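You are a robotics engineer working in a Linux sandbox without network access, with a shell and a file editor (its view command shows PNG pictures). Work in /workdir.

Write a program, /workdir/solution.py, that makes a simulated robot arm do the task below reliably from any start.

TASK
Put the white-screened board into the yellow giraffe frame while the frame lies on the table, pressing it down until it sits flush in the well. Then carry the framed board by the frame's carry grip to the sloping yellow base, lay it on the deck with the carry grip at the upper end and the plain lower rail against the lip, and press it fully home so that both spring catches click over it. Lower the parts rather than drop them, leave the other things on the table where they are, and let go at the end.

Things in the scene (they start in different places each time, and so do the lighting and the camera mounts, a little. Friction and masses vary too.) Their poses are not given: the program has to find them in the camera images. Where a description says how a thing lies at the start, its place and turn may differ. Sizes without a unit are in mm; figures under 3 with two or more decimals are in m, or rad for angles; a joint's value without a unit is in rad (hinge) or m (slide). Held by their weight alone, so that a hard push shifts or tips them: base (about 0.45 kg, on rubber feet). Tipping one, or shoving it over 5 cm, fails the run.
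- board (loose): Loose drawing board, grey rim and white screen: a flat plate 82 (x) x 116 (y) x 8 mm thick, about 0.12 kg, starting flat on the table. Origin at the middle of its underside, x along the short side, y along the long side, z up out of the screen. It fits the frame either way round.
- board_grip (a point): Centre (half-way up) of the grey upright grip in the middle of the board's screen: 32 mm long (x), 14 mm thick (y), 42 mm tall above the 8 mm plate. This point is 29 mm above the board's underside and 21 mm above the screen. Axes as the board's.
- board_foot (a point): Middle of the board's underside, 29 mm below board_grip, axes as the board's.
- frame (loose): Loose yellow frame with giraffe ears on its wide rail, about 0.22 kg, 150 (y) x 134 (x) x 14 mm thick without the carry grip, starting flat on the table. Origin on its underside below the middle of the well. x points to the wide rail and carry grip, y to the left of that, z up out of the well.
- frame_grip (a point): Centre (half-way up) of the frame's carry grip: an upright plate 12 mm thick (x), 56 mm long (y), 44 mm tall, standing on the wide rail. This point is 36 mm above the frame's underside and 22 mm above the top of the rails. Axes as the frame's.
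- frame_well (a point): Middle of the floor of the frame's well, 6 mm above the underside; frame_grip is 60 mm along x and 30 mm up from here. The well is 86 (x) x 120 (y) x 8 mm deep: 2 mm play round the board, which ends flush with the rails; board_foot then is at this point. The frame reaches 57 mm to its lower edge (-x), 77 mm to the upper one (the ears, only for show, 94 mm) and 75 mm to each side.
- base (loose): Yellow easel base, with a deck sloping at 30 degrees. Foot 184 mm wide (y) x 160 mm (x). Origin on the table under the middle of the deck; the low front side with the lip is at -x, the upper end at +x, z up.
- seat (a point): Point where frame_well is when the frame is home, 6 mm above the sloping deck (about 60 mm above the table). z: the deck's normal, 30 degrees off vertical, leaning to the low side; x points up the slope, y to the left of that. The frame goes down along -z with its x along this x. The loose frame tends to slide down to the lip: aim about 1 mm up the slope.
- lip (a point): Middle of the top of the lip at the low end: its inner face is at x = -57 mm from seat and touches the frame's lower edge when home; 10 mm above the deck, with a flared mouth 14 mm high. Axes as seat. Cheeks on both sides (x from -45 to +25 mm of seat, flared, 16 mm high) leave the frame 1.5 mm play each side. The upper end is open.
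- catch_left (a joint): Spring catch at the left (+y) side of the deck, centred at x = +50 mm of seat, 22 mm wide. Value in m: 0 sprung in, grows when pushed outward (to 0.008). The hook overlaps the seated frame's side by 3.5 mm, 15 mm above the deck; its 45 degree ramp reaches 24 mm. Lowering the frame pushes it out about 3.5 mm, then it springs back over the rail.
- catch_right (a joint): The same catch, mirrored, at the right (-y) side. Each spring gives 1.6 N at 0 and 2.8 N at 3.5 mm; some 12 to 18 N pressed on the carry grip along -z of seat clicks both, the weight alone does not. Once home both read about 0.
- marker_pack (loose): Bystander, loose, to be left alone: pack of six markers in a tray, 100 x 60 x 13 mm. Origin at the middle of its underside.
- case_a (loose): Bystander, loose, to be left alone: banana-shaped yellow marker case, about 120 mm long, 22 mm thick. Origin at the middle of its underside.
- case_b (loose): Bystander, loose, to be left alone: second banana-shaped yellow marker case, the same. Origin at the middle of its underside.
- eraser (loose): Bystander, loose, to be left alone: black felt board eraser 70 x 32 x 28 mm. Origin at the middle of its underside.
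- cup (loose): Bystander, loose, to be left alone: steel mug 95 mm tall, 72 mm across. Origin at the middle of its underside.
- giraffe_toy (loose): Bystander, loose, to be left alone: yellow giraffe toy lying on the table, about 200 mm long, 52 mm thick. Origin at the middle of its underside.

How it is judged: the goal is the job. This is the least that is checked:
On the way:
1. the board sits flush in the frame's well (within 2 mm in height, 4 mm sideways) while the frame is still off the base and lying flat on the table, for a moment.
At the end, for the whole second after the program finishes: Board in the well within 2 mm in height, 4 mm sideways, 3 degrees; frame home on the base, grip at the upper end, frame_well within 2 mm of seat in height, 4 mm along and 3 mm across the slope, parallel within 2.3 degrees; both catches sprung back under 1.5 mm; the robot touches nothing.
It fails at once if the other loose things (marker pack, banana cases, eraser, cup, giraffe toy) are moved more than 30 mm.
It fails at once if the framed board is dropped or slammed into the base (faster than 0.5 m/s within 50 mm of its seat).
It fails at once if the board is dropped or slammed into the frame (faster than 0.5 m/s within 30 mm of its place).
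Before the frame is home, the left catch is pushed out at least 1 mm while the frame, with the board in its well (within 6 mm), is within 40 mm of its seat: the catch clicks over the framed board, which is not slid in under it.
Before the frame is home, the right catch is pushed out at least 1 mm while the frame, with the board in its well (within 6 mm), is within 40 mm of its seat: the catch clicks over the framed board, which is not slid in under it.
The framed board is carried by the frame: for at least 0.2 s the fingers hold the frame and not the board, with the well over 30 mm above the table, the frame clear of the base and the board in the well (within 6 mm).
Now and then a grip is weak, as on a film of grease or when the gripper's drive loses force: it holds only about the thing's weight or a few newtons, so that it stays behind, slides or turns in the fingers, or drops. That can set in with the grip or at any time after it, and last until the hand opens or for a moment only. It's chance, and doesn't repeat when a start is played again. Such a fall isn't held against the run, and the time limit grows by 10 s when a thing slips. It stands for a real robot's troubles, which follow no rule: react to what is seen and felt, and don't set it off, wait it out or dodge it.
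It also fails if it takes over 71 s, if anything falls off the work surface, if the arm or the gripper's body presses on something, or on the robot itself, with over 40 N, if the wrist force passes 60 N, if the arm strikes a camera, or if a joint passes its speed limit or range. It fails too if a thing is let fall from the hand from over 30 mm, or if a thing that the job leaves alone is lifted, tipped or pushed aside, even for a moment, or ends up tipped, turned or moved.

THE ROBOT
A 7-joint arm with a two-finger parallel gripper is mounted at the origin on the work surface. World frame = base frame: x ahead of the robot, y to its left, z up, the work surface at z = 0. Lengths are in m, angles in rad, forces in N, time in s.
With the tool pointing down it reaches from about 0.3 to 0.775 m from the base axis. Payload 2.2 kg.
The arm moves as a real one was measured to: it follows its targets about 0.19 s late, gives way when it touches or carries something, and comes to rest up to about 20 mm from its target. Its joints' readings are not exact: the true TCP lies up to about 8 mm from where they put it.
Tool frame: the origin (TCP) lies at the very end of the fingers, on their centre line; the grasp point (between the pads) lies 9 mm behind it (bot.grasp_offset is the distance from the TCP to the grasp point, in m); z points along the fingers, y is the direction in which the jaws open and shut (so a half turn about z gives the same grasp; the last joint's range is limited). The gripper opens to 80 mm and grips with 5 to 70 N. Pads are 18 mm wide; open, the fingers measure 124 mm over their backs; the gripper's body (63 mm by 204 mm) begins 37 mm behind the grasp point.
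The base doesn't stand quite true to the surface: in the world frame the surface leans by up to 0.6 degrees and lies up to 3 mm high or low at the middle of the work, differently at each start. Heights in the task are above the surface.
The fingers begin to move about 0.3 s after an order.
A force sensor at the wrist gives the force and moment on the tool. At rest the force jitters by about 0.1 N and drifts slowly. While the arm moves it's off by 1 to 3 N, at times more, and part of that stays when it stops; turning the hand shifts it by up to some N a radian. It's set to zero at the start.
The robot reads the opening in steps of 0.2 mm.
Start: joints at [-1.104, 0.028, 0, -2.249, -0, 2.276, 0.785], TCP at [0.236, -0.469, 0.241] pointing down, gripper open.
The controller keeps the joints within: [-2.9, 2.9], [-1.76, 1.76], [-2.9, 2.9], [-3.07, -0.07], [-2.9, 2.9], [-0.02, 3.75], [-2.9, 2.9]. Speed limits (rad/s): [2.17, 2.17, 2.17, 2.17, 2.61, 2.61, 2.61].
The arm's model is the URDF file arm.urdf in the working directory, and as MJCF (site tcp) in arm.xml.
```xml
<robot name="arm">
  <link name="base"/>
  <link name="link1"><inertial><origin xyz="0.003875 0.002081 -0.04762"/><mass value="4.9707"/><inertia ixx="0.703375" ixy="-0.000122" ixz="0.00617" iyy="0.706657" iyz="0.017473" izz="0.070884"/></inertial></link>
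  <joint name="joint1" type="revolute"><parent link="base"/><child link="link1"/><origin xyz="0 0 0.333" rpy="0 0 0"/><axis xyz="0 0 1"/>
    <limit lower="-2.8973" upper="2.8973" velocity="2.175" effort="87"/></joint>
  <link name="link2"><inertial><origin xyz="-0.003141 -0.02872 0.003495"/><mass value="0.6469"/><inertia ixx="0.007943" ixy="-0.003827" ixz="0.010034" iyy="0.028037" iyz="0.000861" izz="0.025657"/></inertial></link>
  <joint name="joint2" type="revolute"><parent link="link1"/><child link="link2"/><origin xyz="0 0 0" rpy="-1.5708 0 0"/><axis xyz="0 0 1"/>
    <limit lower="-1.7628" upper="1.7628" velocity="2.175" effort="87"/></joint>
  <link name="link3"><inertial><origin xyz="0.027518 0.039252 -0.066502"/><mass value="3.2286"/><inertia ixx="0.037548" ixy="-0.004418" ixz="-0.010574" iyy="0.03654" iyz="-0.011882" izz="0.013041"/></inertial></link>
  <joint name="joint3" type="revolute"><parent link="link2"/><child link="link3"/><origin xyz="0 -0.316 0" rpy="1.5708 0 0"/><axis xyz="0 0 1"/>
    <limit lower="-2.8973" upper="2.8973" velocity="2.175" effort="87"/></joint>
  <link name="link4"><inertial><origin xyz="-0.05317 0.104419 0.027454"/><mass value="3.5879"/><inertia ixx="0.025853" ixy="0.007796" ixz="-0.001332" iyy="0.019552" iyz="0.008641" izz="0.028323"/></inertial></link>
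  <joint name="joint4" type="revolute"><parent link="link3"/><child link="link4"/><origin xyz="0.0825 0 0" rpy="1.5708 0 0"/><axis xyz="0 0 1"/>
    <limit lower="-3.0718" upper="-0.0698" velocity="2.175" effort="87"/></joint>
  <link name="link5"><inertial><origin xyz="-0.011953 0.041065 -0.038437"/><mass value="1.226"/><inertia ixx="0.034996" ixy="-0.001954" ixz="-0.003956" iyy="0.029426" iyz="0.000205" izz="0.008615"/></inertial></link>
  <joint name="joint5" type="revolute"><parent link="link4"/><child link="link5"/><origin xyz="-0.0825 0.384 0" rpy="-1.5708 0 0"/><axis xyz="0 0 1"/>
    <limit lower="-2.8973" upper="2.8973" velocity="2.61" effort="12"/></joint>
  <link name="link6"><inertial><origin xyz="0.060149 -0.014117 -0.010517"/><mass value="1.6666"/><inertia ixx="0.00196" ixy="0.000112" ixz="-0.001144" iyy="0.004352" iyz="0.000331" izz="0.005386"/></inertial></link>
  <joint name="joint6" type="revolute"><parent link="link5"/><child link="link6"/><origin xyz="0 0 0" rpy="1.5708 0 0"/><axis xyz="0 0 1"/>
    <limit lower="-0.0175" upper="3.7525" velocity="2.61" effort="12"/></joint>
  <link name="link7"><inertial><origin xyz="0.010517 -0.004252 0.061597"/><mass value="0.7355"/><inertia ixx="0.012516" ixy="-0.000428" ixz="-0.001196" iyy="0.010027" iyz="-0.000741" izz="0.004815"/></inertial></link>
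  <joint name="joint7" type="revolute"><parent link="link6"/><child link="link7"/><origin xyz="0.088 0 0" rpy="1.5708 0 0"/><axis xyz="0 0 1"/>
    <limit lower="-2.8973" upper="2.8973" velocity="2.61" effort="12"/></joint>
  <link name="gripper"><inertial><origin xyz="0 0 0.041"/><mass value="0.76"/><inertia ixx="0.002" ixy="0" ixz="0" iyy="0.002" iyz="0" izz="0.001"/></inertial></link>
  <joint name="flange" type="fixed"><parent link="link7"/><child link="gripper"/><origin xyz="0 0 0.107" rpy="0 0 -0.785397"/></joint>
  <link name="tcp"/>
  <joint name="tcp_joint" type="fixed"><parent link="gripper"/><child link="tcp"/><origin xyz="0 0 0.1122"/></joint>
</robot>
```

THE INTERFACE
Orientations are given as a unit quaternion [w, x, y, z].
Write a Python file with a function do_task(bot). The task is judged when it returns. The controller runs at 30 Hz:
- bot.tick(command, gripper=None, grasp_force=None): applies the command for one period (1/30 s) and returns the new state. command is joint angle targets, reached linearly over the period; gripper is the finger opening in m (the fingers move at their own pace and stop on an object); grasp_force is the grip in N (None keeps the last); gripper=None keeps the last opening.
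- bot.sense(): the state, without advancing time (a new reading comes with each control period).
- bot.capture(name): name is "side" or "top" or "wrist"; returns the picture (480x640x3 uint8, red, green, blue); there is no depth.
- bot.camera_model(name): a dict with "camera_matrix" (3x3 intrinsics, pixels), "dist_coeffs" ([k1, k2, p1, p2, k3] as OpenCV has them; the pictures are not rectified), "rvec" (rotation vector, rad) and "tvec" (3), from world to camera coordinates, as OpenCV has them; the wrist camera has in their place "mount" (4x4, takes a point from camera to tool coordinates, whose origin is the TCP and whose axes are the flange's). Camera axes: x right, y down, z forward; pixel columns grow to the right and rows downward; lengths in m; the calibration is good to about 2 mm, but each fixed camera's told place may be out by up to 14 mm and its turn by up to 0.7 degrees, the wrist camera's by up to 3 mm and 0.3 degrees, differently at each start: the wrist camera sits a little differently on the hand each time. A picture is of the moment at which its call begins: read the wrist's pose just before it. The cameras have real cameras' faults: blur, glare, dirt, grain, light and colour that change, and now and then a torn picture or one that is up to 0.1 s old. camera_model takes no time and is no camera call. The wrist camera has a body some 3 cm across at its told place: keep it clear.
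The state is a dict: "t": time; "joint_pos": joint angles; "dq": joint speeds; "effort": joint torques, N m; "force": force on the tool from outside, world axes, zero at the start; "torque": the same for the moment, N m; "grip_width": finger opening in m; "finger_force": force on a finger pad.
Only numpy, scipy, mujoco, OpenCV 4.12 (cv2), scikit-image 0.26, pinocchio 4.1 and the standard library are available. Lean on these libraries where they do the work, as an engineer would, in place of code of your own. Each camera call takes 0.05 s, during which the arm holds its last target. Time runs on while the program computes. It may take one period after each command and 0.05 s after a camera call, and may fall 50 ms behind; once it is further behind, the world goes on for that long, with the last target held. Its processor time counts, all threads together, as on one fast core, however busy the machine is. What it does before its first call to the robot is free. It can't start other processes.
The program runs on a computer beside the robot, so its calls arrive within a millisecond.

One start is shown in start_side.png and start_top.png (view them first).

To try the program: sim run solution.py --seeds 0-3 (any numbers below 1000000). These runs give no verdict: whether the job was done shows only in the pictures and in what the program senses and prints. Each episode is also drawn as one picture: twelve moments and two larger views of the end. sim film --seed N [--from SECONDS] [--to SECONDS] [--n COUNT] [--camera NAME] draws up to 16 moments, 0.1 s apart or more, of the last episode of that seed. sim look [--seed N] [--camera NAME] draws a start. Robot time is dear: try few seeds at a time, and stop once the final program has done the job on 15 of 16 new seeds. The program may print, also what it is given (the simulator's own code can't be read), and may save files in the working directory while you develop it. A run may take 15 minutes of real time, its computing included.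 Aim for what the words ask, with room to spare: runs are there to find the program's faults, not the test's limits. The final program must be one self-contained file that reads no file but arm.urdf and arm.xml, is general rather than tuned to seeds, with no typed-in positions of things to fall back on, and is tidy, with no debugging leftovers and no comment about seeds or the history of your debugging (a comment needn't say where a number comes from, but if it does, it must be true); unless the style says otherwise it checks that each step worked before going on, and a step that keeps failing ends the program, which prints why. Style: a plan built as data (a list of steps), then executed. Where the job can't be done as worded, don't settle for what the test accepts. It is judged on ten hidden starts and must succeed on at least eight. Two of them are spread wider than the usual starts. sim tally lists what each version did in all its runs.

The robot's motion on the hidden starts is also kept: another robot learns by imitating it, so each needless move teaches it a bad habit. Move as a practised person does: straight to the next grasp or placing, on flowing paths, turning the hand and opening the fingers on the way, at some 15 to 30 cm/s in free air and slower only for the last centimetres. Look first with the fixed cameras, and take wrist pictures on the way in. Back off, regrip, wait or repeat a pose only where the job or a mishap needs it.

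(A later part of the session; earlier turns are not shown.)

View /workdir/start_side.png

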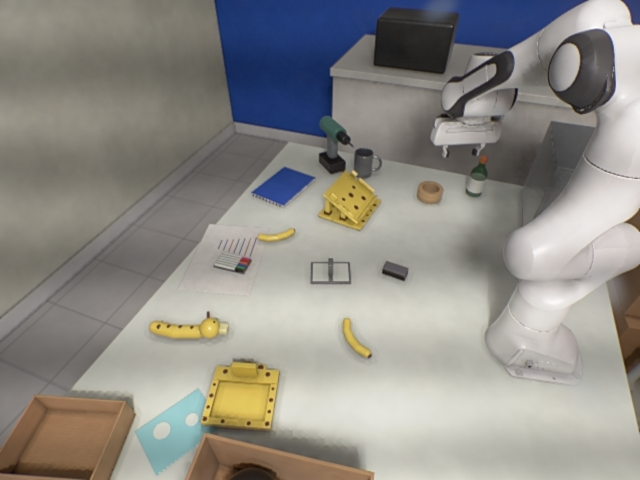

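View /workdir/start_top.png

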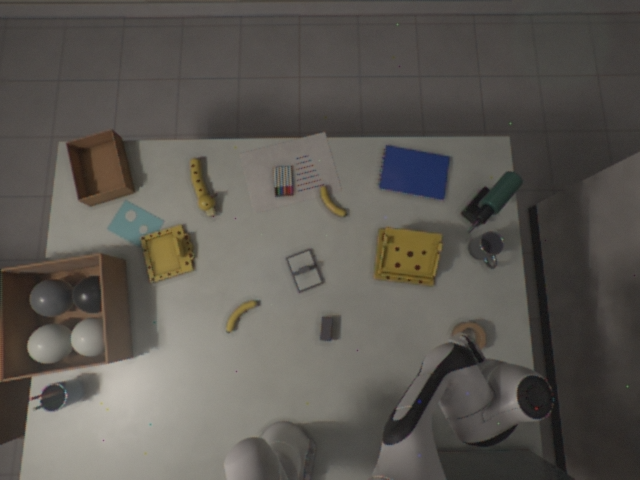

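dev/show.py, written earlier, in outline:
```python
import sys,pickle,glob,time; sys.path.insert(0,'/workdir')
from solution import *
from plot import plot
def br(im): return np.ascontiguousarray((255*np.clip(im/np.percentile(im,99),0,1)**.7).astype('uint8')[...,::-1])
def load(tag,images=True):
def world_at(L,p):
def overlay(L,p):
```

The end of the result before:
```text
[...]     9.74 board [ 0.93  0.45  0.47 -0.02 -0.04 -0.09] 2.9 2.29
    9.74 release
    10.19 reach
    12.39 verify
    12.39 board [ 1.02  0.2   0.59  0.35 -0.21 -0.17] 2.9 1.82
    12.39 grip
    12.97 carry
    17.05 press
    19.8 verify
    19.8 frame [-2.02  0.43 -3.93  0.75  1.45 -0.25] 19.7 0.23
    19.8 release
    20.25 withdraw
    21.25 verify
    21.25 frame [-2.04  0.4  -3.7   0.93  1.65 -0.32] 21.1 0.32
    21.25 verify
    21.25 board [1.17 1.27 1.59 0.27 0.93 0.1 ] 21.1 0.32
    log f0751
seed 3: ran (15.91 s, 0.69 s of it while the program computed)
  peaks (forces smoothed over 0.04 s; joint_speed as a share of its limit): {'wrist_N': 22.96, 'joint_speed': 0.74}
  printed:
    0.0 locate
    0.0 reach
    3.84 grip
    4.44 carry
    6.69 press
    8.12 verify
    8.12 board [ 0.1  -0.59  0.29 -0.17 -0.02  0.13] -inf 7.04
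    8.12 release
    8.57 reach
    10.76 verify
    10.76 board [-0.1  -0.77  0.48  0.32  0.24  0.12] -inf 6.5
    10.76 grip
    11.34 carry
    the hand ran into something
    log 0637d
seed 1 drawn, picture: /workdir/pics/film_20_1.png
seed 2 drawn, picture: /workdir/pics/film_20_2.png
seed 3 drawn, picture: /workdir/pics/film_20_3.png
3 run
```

```bash
cd /workdir; python dev/show.py 0637d 12 15 9; cp m.png m3.png; cp m2.png m4.png; python dev/show.py 08a7a 14 20.5 12
```

View /workdir/m.png

View /workdir/m2.png

View /workdir/m3.png

```text
cpu [11.06 15.26 16.35] off [ -2.88 -14.91  -8.61 -35.43   0.96  -4.43  -6.23] [-0.61 -0.61 -1.79  1.63 10.28 -0.78]
cpu [11.47 15.76 23.94] off [  3.45   2.6    1.03  -0.97   9.35 -21.15 -15.35] [ 0.55  0.34 -1.37 -4.91  6.33 -2.53]
```

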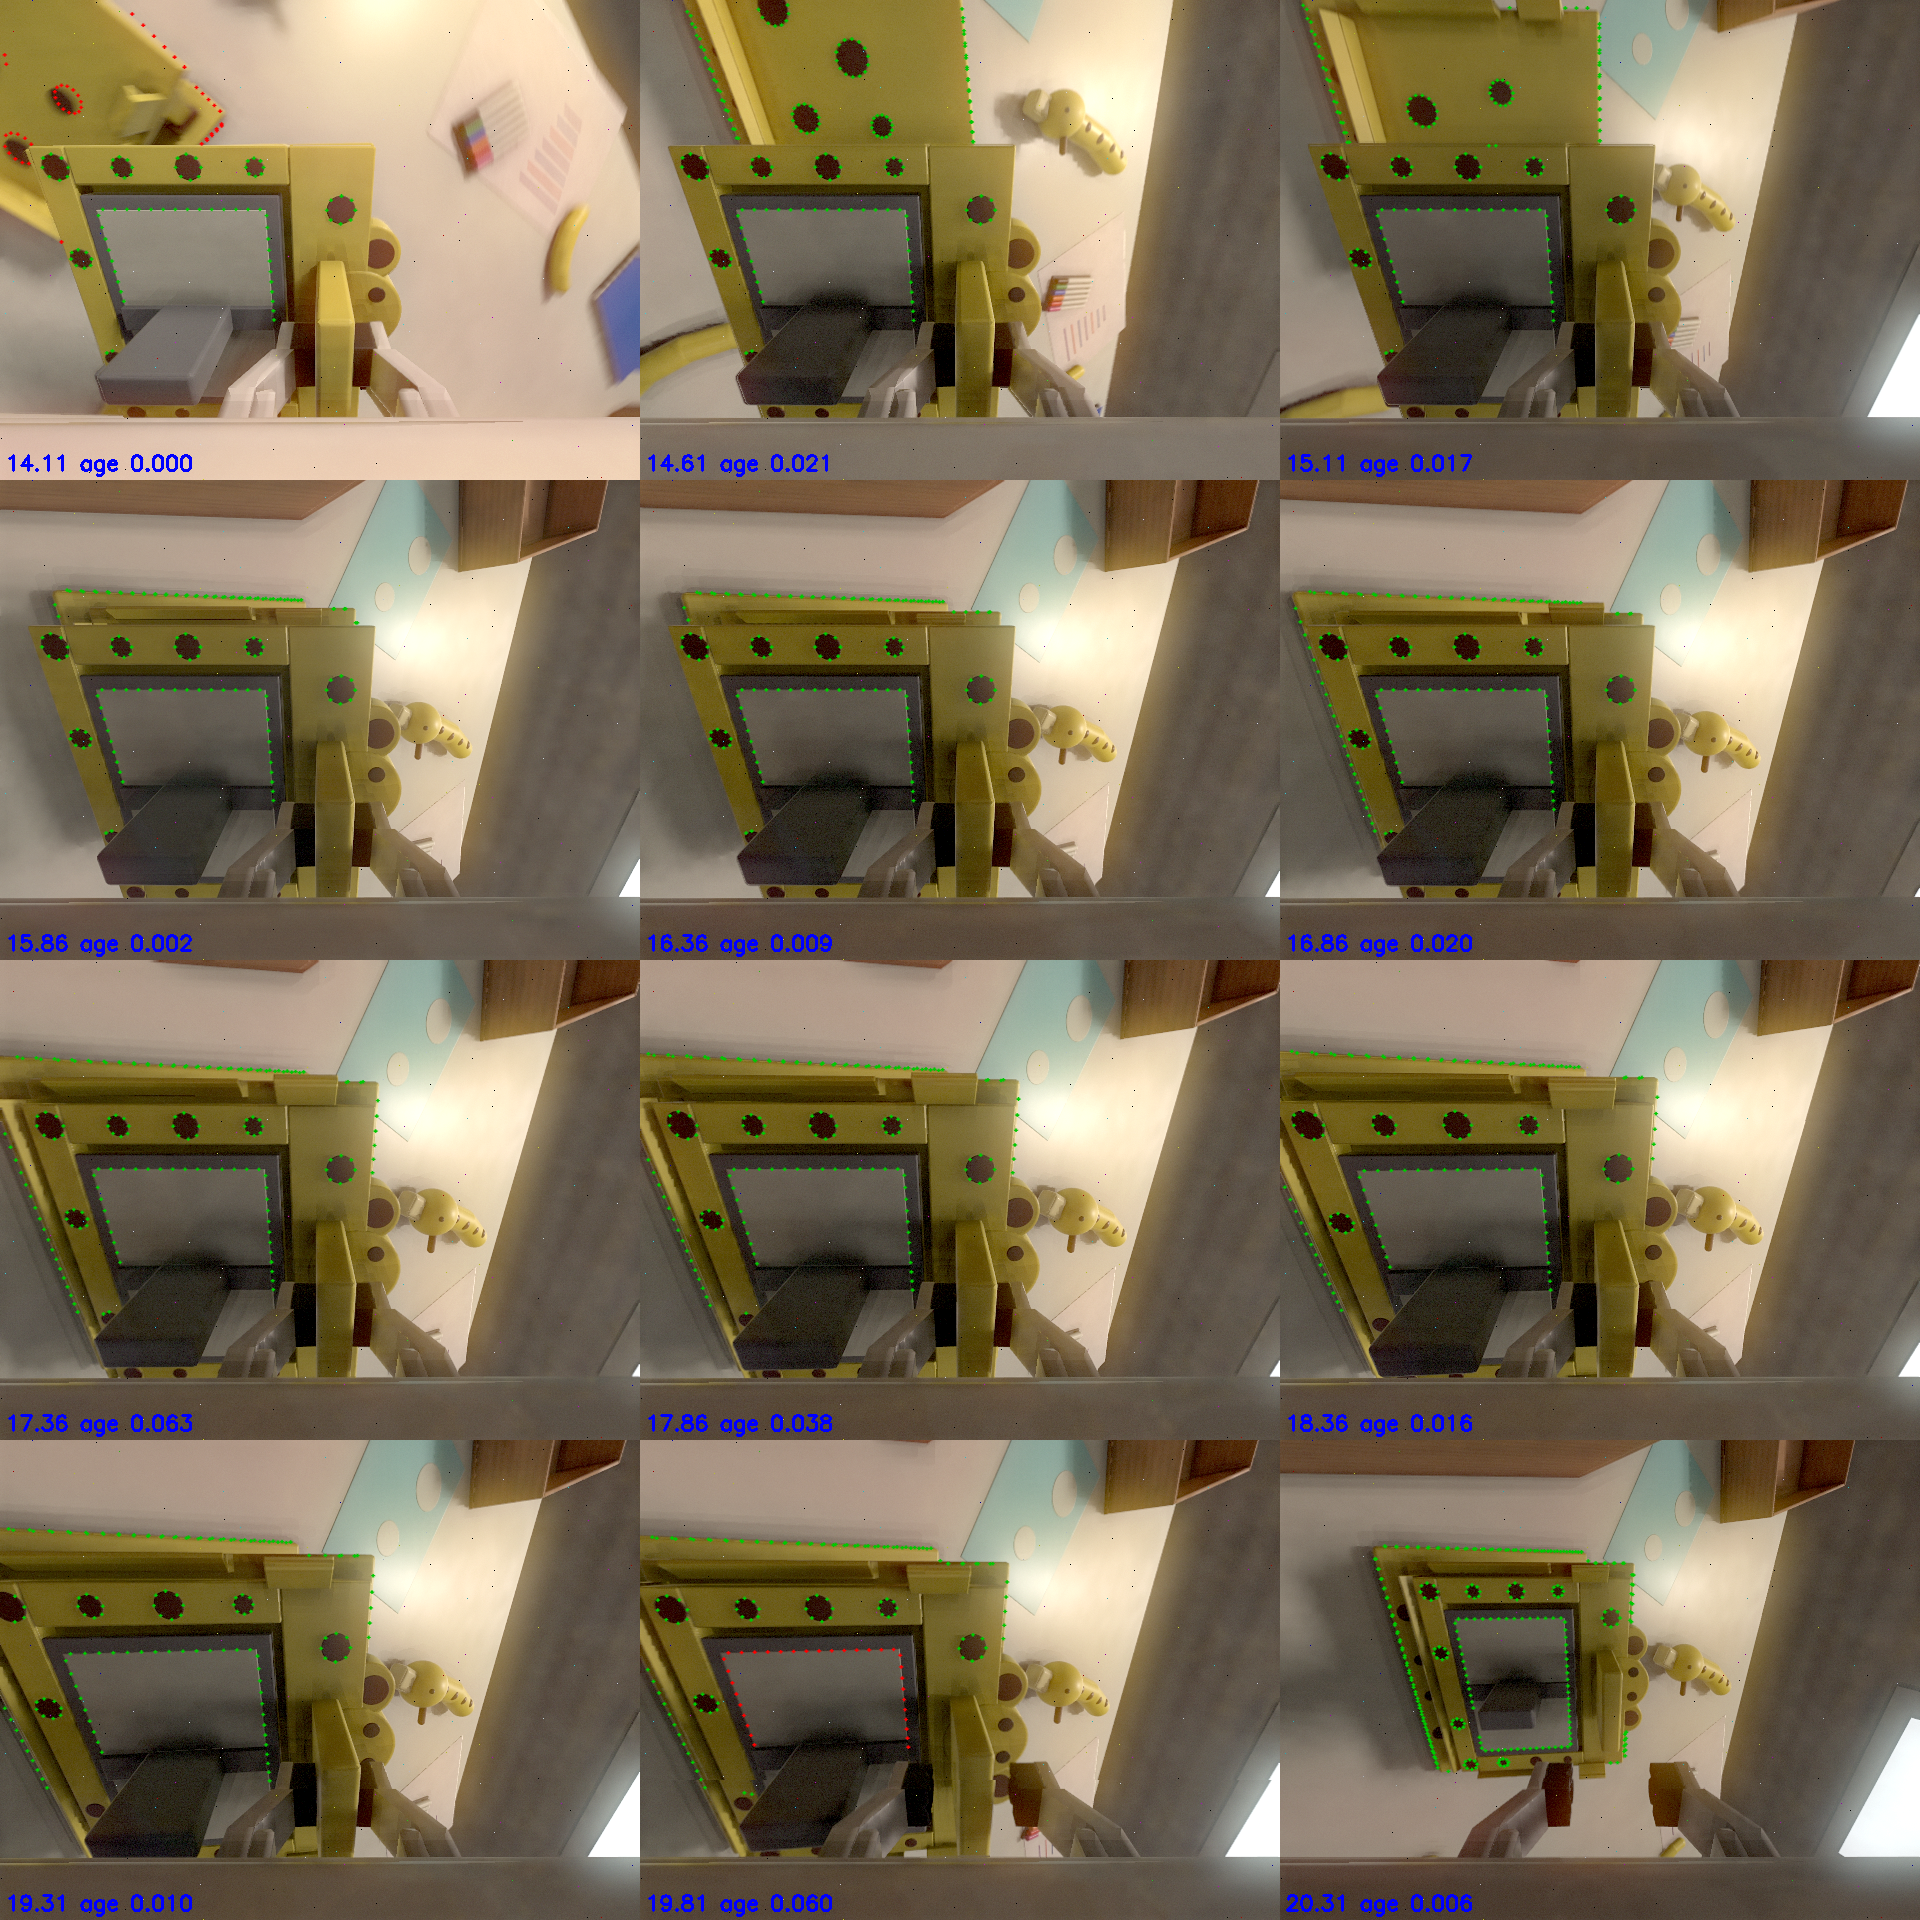

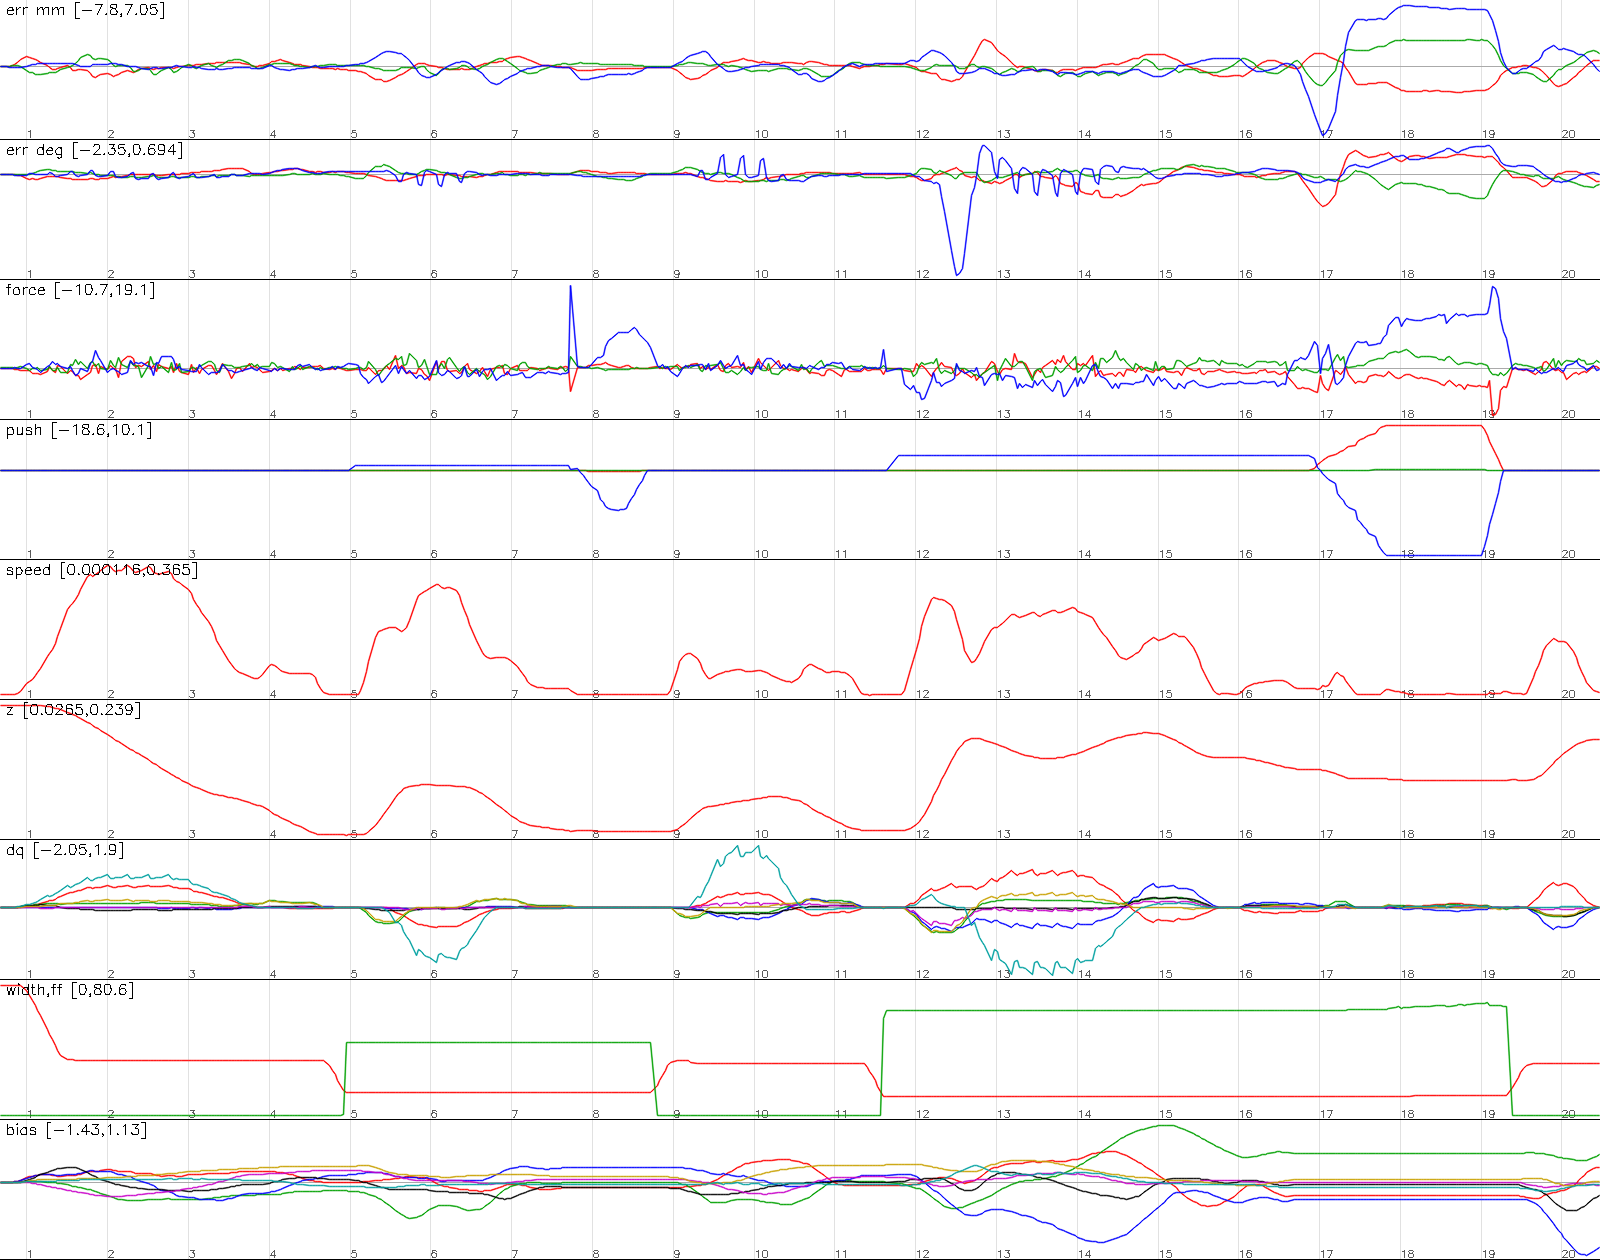

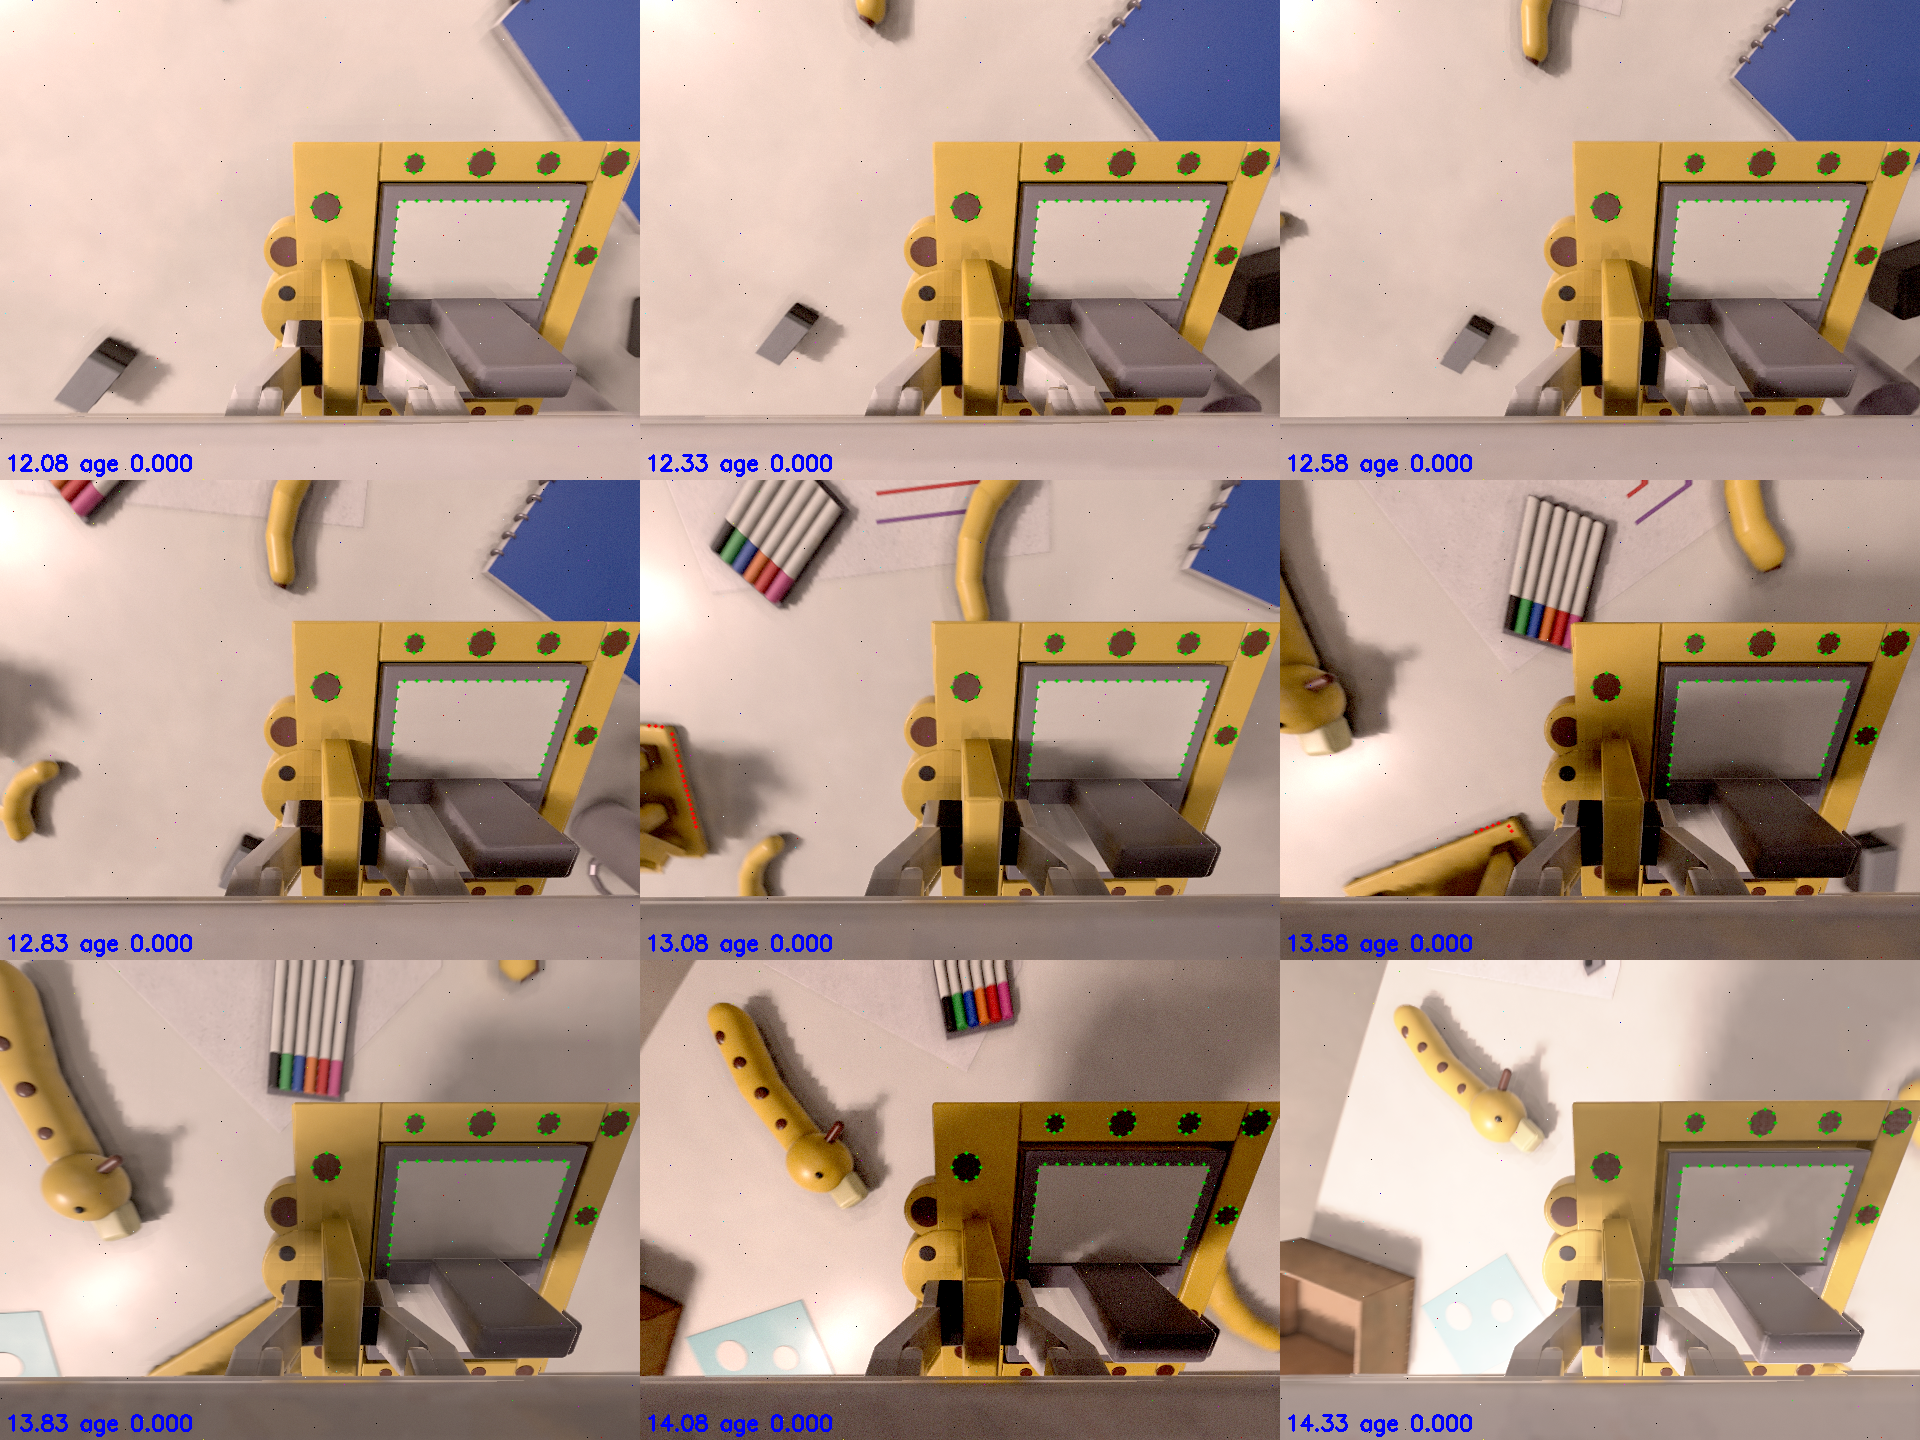

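```bash
cd /workdir; cat > dev/dbg2.py <<'E'
from show import *
L=load(sys.argv[1])
for p in L['pics']:
  if 'poses' in p and float(sys.argv[2])<=p['t']<=float(sys.argv[3]):
    w=world_at(L,p);st=p['state'];o={}
    for part in (FRAME,BASE):
        tool,cam,T,H=w._predict(part,st);v=View(np.array(p['im']),w.model,cam);obs=w.obstacles(part,tool,st)
        f=v.fit(part,T,spread(8,3),obs);o[part]=(T,f)
    B,f=o[BASE];F,g=o[FRAME];d=lambda A,B:difference(inv(B)@A,np.eye(4))/spread(1,1)
    print(f"{p['t']:.2f}",'base',difference(B,np.eye(4))/spread(1,1),'fit-est',d(f.pose@HOME,B@HOME) if f else None,'mis',d(F,B@HOME),'hand',d(F,tool@inv(grasp(60,0,40,90 if (inv(F)@tool)[1,0]>0 else 270,0,12,0).tool)),st['force'])
E
python dev/dbg2.py 08a7a 14 21;python dev/dbg2.py f0751 15 22; sim film --seed 1 --from 16.5 --to 20 --n 8 --camera side
```

View /workdir/pics/film_20_2.png

```text
14.11 base [461.38 343.46  -0.52  -0.11   0.22  -0.03] fit-est [-4.    0.75 -1.14 -0.31 -1.8   2.56] mis [  21.77 -166.17   56.46   -7.13    6.06  -42.96] hand [-0.82 -0.93 -0.45  0.6   0.33  0.14] [ 0.67  0.52 -2.82]
14.36 base [461.38 343.46  -0.52  -0.11   0.22  -0.03] fit-est [-1.46  4.32 -5.83 -0.11 -0.09 -0.23] mis [  14.15 -140.44   70.77   -2.51    3.06  -17.61] hand [-0.88 -0.9  -0.32  0.49  0.31  0.13] [-1.5   1.35 -2.66]
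14.61 base [460.43 341.77   5.52   0.19  -0.78   1.81] fit-est [ 0.15 -0.1   0.43  0.59 -0.75  0.03] mis [   8.77 -123.21   74.79   -1.69    2.06   -6.15] hand [-1.14 -0.82 -0.37  0.46  0.35  0.12] [-0.29  1.42 -3.39]
14.86 base [460.1  341.66   5.67   0.04  -1.09   1.61] fit-est [-0.17  0.11  0.76 -0.68 -0.44  0.05] mis [  18.27 -100.38   73.05   -1.13    0.41   -1.48] hand [-1.19 -0.78 -0.35  0.44  0.34  0.11] [-0.41  0.26 -1.43]
15.11 base [459.88 341.69   5.6    0.02  -1.18   1.64] fit-est [-0.39 -0.08  0.    0.46 -0.45 -0.17] mis [ 21.75 -63.62  63.03  -0.81  -0.8   -0.32] hand [-1.21 -0.75 -0.36  0.44  0.33  0.11] [-0.68 -0.31 -2.84]
15.36 base [459.87 341.69   5.61   0.02  -1.18   1.64] fit-est [-2.04  2.28 -1.44  0.6  -0.59 -0.25] mis [ 13.11 -23.67  46.1   -0.4   -1.1    0.28] hand [-1.21 -0.74 -0.36  0.46  0.31  0.11] [ 0.18  0.38 -3.38]
15.61 base [459.28 342.27   5.25  -0.11  -1.15   1.63] fit-est [-0.26  0.6  -0.32 -0.24 -0.01  0.05] mis [ 4.39 -4.8  34.75 -0.06 -0.37 -0.11] hand [-1.25 -0.73 -0.36  0.45  0.35  0.1 ] [-0.85  1.48 -4.47]
15.86 base [459.25 342.32   5.34  -0.25  -1.13   1.6 ] fit-est [-0.6   0.32 -0.55 -0.34  0.06  0.11] mis [ 2.47 -1.37 32.54  0.2  -0.13 -0.18] hand [-1.24 -0.73 -0.35  0.46  0.32  0.11] [-1.02  1.11 -3.44]
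16.11 base [459.07 342.36   5.25  -0.31  -1.11   1.55] fit-est [-0.35  0.19 -0.45 -0.24  0.07  0.07] mis [ 2.54 -0.93 31.79  0.2  -0.11 -0.13] hand [-1.25 -0.73 -0.33  0.44  0.32  0.12] [-1.3   0.09 -3.45]
16.36 base [459.06 342.41   5.28  -0.37  -1.1    1.52] fit-est [-0.54  0.19 -0.7  -0.18  0.09  0.04] mis [ 1.24  0.63 24.    0.05  0.07 -0.14] hand [-1.24 -0.73 -0.33  0.44  0.31  0.12] [-1.01  1.28 -3.38]
16.61 base [459.06 342.48   5.2   -0.39  -1.1    1.5 ] fit-est [-0.76  0.21 -1.26 -0.11  0.01  0.02] mis [ 1.27  0.09 14.91 -0.03 -0.02 -0.05] hand [-1.24 -0.72 -0.31  0.42  0.28  0.12] [-1.89 -0.6  -1.39]
16.86 base [459.14 342.59   5.1   -0.42  -1.11   1.49] fit-est [-0.27  0.25 -1.09 -0.13  0.3   0.08] mis [ 2.17  1.56 10.07  0.56  0.2  -0.05] hand [-1.36 -0.69 -0.14  0.56  0.46  0.14] [-4.55 -0.49  3.  ]
17.11 base [459.14 342.59   5.1   -0.42  -1.11   1.49] fit-est [ 1.16  1.26 -2.3  -0.19 -0.11 -0.1 ] mis [ 3.85  2.27  6.13  1.21  0.25 -0.24] hand [-1.38 -0.31  0.    1.01  0.49  0.1 ] [-5.16 -0.41  5.35]
17.36 base [459.19 342.71   4.98  -0.39  -1.12   1.48] fit-est [-0.21  0.23 -0.07 -0.07 -0.35 -0.13] mis [-0.87 -2.25 -2.51 -0.27  0.61 -0.1 ] hand [-1.63 -0.22  0.44  0.81  0.9  -0.05] [-1.44  0.2   2.69]
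17.61 base [459.58 343.2    4.38  -0.33  -1.2    1.53] fit-est [ 0.25  0.22 -1.31 -0.17 -0.07  0.01] mis [-0.47 -2.03 -3.73 -0.29  0.81  0.05] hand [-1.86 -0.13  0.9   1.11  1.23  0.06] [-1.86  1.44  5.23]
17.86 base [459.57 343.27   4.31  -0.35  -1.21   1.53] fit-est [-0.16  0.22 -0.1  -0.21 -0.21 -0.03] mis [-0.99 -2.44 -3.61 -0.06  1.24 -0.11] hand [-2.13  0.22  1.44  1.4   1.67 -0.09] [-0.71  3.36  9.89]
18.11 base [459.7  343.38   4.21  -0.32  -1.23   1.55] fit-est [-0.01  0.01 -0.61 -0.04 -0.17  0.03] mis [-1.28 -2.33 -4.92  0.42  2.36 -0.27] hand [-3.25  0.74  3.26  2.09  3.41 -0.14] [-1.49  3.76 11.19]
18.36 base [459.84 343.45   4.16  -0.31  -1.25   1.57] fit-est [ 0.44  0.1  -1.81  0.06  0.12  0.1 ] mis [-1.21 -2.34 -4.83  0.4   2.18 -0.3 ] hand [-3.34  0.89  3.47  2.36  3.55 -0.16] [-2.49  2.72 11.53]
18.61 base [459.94 343.44   4.18  -0.32  -1.25   1.56] fit-est [ 0.02  0.23 -0.54 -0.17  0.23 -0.09] mis [-1.1  -2.44 -4.85  0.32  2.17 -0.27] hand [-3.66  1.15  4.24  2.75  4.14 -0.09] [-2.81  2.79 11.2 ]
18.86 base [460.28 343.44   4.19  -0.33  -1.29   1.61] fit-est [ 0.21  0.3  -1.37  0.04  0.17  0.06] mis [-1.02 -2.43 -4.46  0.09  2.03 -0.21] hand [-4.07  1.37  5.41  3.08  4.84 -0.03] [-4.01  1.28 12.2 ]
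19.31 base [461.01 342.77   3.94  -0.38  -1.31   1.5 ] fit-est [ 0.19  0.4  -0.62 -0.11  0.04 -0.06] mis [-0.79 -1.92 -4.37  0.54  2.12 -0.21] hand [-4.55  1.57  5.91  3.94  5.54  0.19] [-4.31 -1.11  6.9 ]
19.56 base [461.44 342.65   3.85  -0.38  -1.35   1.54] fit-est [ 0.57  0.4  -1.25 -0.08  0.15  0.01] mis [-1.05 -1.73 -4.08  0.6   2.31 -0.29] hand [-4.04  1.46  5.8   3.91  5.59  0.19] [-0.28  0.64 -0.35]
19.81 base [461.41 342.61   3.86  -0.39  -1.34   1.54] fit-est [ 1.31  0.61 -1.65  0.04  1.52  0.08] mis [-1.08 -1.68 -4.26  0.85  2.39 -0.32] hand [-5.62 -0.34 -2.76  3.95  5.87 -0.1 ] [ 1.5  -0.18 -0.95]
20.06 base [461.48 342.58   4.16  -0.41  -1.35   1.54] fit-est [ 0.73 -0.05  1.08 -0.16  0.44  0.07] mis [-1.07 -1.64 -4.36  1.03  2.39 -0.3 ] hand [ -9.19   1.98 -49.03   4.47   6.15  -0.46] [-2.52  1.69  0.57]
20.31 base [461.32 342.65   4.32  -0.36  -1.3    1.52] fit-est [ 0.37  0.03  0.61 -0.03  0.24  0.07] mis [-1.09 -1.7  -4.46  0.9   2.38 -0.28] hand [ -3.06   4.08 -73.14   4.15   5.45   0.02] [-0.9   0.92 -0.51]
15.22 base [ 417.59 -370.11   -0.1    -0.68   -0.49  -10.76] fit-est None mis [ 65.74  73.98  45.11   1.63  16.23 -39.42] hand [-0.34 -0.67 -0.71  0.55  0.28  0.03] [ 1.33  2.47 -6.36]
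15.47 base [ 417.59 -370.11   -0.1    -0.68   -0.49  -10.76] fit-est None mis [ 45.06 -10.64  59.76   3.39   9.37 -22.36] hand [-0.47 -0.67 -0.62  0.49  0.34  0.  ] [-1.03 -0.8  -3.42]
15.72 base [ 417.59 -370.11   -0.1    -0.68   -0.49  -10.76] fit-est [ 4.05 -0.56  2.98 -0.26 -0.45  0.95] mis [ 30.84 -78.99  79.22   2.12   3.69  -9.13] hand [-0.55 -0.61 -0.54  0.48  0.37 -0.03] [ 1.21  0.51 -3.62]
15.97 base [ 418.55 -369.88   -0.16   -0.54   -0.42  -10.52] fit-est [-0.12  0.   -1.47  1.4   0.53 -0.16] mis [  21.11 -113.72   93.11    0.14    0.63   -2.21] hand [-0.71 -0.47 -0.36  0.48  0.37 -0.02] [-0.29 -1.76 -3.13]
16.22 base [ 418.31 -369.18    0.73   -0.5    -0.65  -10.59] fit-est [ 0.63  0.4   1.58  0.77 -1.15 -0.34] mis [ 18.64 -98.67  80.63  -0.15   0.36   0.12] hand [-0.78 -0.48 -0.53  0.44  0.41 -0.03] [-0.95 -0.91 -3.42]
16.47 base [ 418.28 -368.97    0.87   -0.45   -0.75  -10.6 ] fit-est [ 0.2   0.06  0.02  1.49 -0.92 -0.25] mis [ 16.11 -60.95  58.07   0.26   0.33   0.32] hand [-0.79 -0.46 -0.56  0.41  0.42 -0.04] [ 0.15 -1.94 -4.59]
16.72 base [ 418.28 -368.97    0.87   -0.45   -0.75  -10.6 ] fit-est [ 0.09  0.7  -0.1   0.62 -0.25 -0.37] mis [  9.16 -24.12  42.14   0.22   0.03   0.01] hand [-0.79 -0.45 -0.54  0.41  0.41 -0.04] [-1.15 -0.64 -4.09]
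16.97 base [ 418.35 -368.61    0.72   -0.29   -0.79  -10.55] fit-est [ 0.15 -0.38 -0.86  0.62  0.08 -0.03] mis [ 2.5  -3.07 35.68 -0.31 -0.02  0.07] hand [-0.78 -0.41 -0.52  0.38  0.42 -0.03] [ 0.5   0.39 -4.51]
17.22 base [ 418.42 -368.61    0.69   -0.21   -0.82  -10.51] fit-est [-0.05 -0.62 -0.85  0.7   0.01 -0.12] mis [ 1.44  0.13 34.53 -0.42  0.01  0.15] hand [-0.78 -0.39 -0.48  0.37  0.43 -0.03] [-0.7   0.4  -3.91]
17.47 base [ 418.46 -368.6     0.63   -0.17   -0.84  -10.48] fit-est [ 1.32 -0.28  0.49  0.26  0.25  0.1 ] mis [ 1.26  0.55 28.1  -0.22  0.06 -0.04] hand [-0.78 -0.38 -0.46  0.37  0.43 -0.02] [-0.46 -0.04 -5.06]
17.72 base [ 418.5  -368.61    0.55   -0.14   -0.86  -10.46] fit-est [-0.35 -0.29 -1.03  0.34  0.04  0.04] mis [ 1.63  0.3  18.79 -0.14 -0.01 -0.19] hand [-0.77 -0.37 -0.45  0.35  0.43 -0.01] [-0.41 -0.23 -4.15]
17.97 base [ 418.55 -368.62    0.43   -0.12   -0.88  -10.44] fit-est [-0.01 -0.09 -0.55  0.26  0.18 -0.02] mis [ 2.26 -4.01 12.91 -0.51  0.03 -0.16] hand [-0.88 -0.3  -0.19  0.42  0.6  -0.01] [-5.95  1.5   4.29]
18.22 base [ 418.6  -368.64    0.37   -0.11   -0.89  -10.41] fit-est [ 0.14 -0.21 -0.69  0.23  0.38  0.05] mis [ 2.88 -2.22  6.15 -0.66 -0.07  0.15] hand [-0.8  -0.32 -0.45  0.41  0.48 -0.03] [-0.15 -0.61 -1.98]
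18.47 base [ 418.78 -368.77    0.33   -0.03   -0.91  -10.39] fit-est [ 0.31 -0.11  0.29  0.32 -0.18  0.13] mis [-0.25  0.21 -3.24  0.41  0.41 -0.49] hand [-1.06 -0.24  0.26  0.66  0.88  0.11] [-1.63 -2.04  3.08]
18.72 base [ 418.83 -368.8     0.34    0.01   -0.92  -10.36] fit-est [ 0.08 -0.03  0.13  0.3  -0.14  0.1 ] mis [-0.58  0.3  -3.09  0.5   0.57 -0.48] hand [-1.13 -0.2   0.43  0.76  0.99  0.13] [-1.25 -2.94  3.2 ]
18.97 base [ 418.78 -368.72    0.3     0.01   -0.92  -10.34] fit-est [-0.61  0.04 -0.2   0.31 -0.29  0.03] mis [-1.02  0.57 -3.25  0.6   0.83 -0.37] hand [-1.27 -0.3   0.64  0.82  1.24  0.26] [-1.9  -5.37  5.93]
19.22 base [ 418.71 -368.62    0.28    0.01   -0.92  -10.32] fit-est [-0.5   0.11 -0.72  0.21  0.18 -0.01] mis [-2.33  0.58 -3.73  0.68  1.23 -0.32] hand [-1.5  -0.37  1.04  0.83  1.64  0.33] [-2.33 -4.74  8.65]
19.47 base [ 418.68 -368.56    0.24    0.01   -0.92  -10.31] fit-est [-0.18  0.16 -1.16  0.19  0.64 -0.06] mis [-2.27  0.49 -3.81  0.65  1.41 -0.29] hand [-1.75 -0.32  1.4   0.86  1.97  0.29] [-2.46 -3.86 10.61]
19.72 base [ 418.66 -368.51    0.21    0.01   -0.92  -10.29] fit-est [-0.18 -0.   -0.76  0.16  0.32  0.02] mis [-2.06  0.47 -3.9   0.73  1.5  -0.28] hand [-1.95 -0.26  1.83  0.94  2.37  0.27] [-5.3  -2.13 12.51]
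20.10 base [ 418.75 -368.46    0.13    0.01   -0.93  -10.26] fit-est [ 0.04 -0.23 -0.46  0.16  0.32  0.06] mis [-2.03  0.27 -3.47  0.75  1.77 -0.31] hand [-2.12 -0.24  1.86  0.84  2.54  0.16] [-5.24  1.39  6.55]
20.35 base [ 418.74 -368.48    0.11    0.02   -0.94  -10.25] fit-est [ 0.1  -0.14 -0.59  0.1   0.35 -0.  ] mis [-2.01  0.31 -3.49  0.73  1.76 -0.32] hand [-2.13 -0.18  1.8   0.85  2.55  0.16] [-0.34 -0.09 -0.38]
20.60 base [ 418.72 -368.54    0.18    0.01   -0.94  -10.25] fit-est [ 0.93 -0.24 -1.72  0.46  1.5   0.1 ] mis [-2.02  0.36 -3.65  0.91  1.78 -0.33] hand [ -7.34   0.87 -15.21   1.01   3.41   0.47] [ 0.81  1.22 -0.97]
20.85 base [ 418.73 -368.64    0.27    0.     -0.9   -10.25] fit-est [ 0.12 -0.22  0.37  0.15  0.34 -0.01] mis [-2.05  0.38 -3.67  0.99  1.69 -0.32] hand [ -9.47  -0.38 -48.05   0.79   3.6    0.63] [-0.31 -0.47 -0.03]
21.10 base [ 418.74 -368.66    0.19    0.02   -0.87  -10.25] fit-est [ 0.21 -0.13  0.02  0.07  0.5  -0.03] mis [-2.04  0.4  -3.7   0.93  1.65 -0.32] hand [ -1.18  -1.7  -77.2    1.19   2.52   0.06] [-0.35  0.84  0.33]
picture: /workdir/pics/part_0_1.png
```

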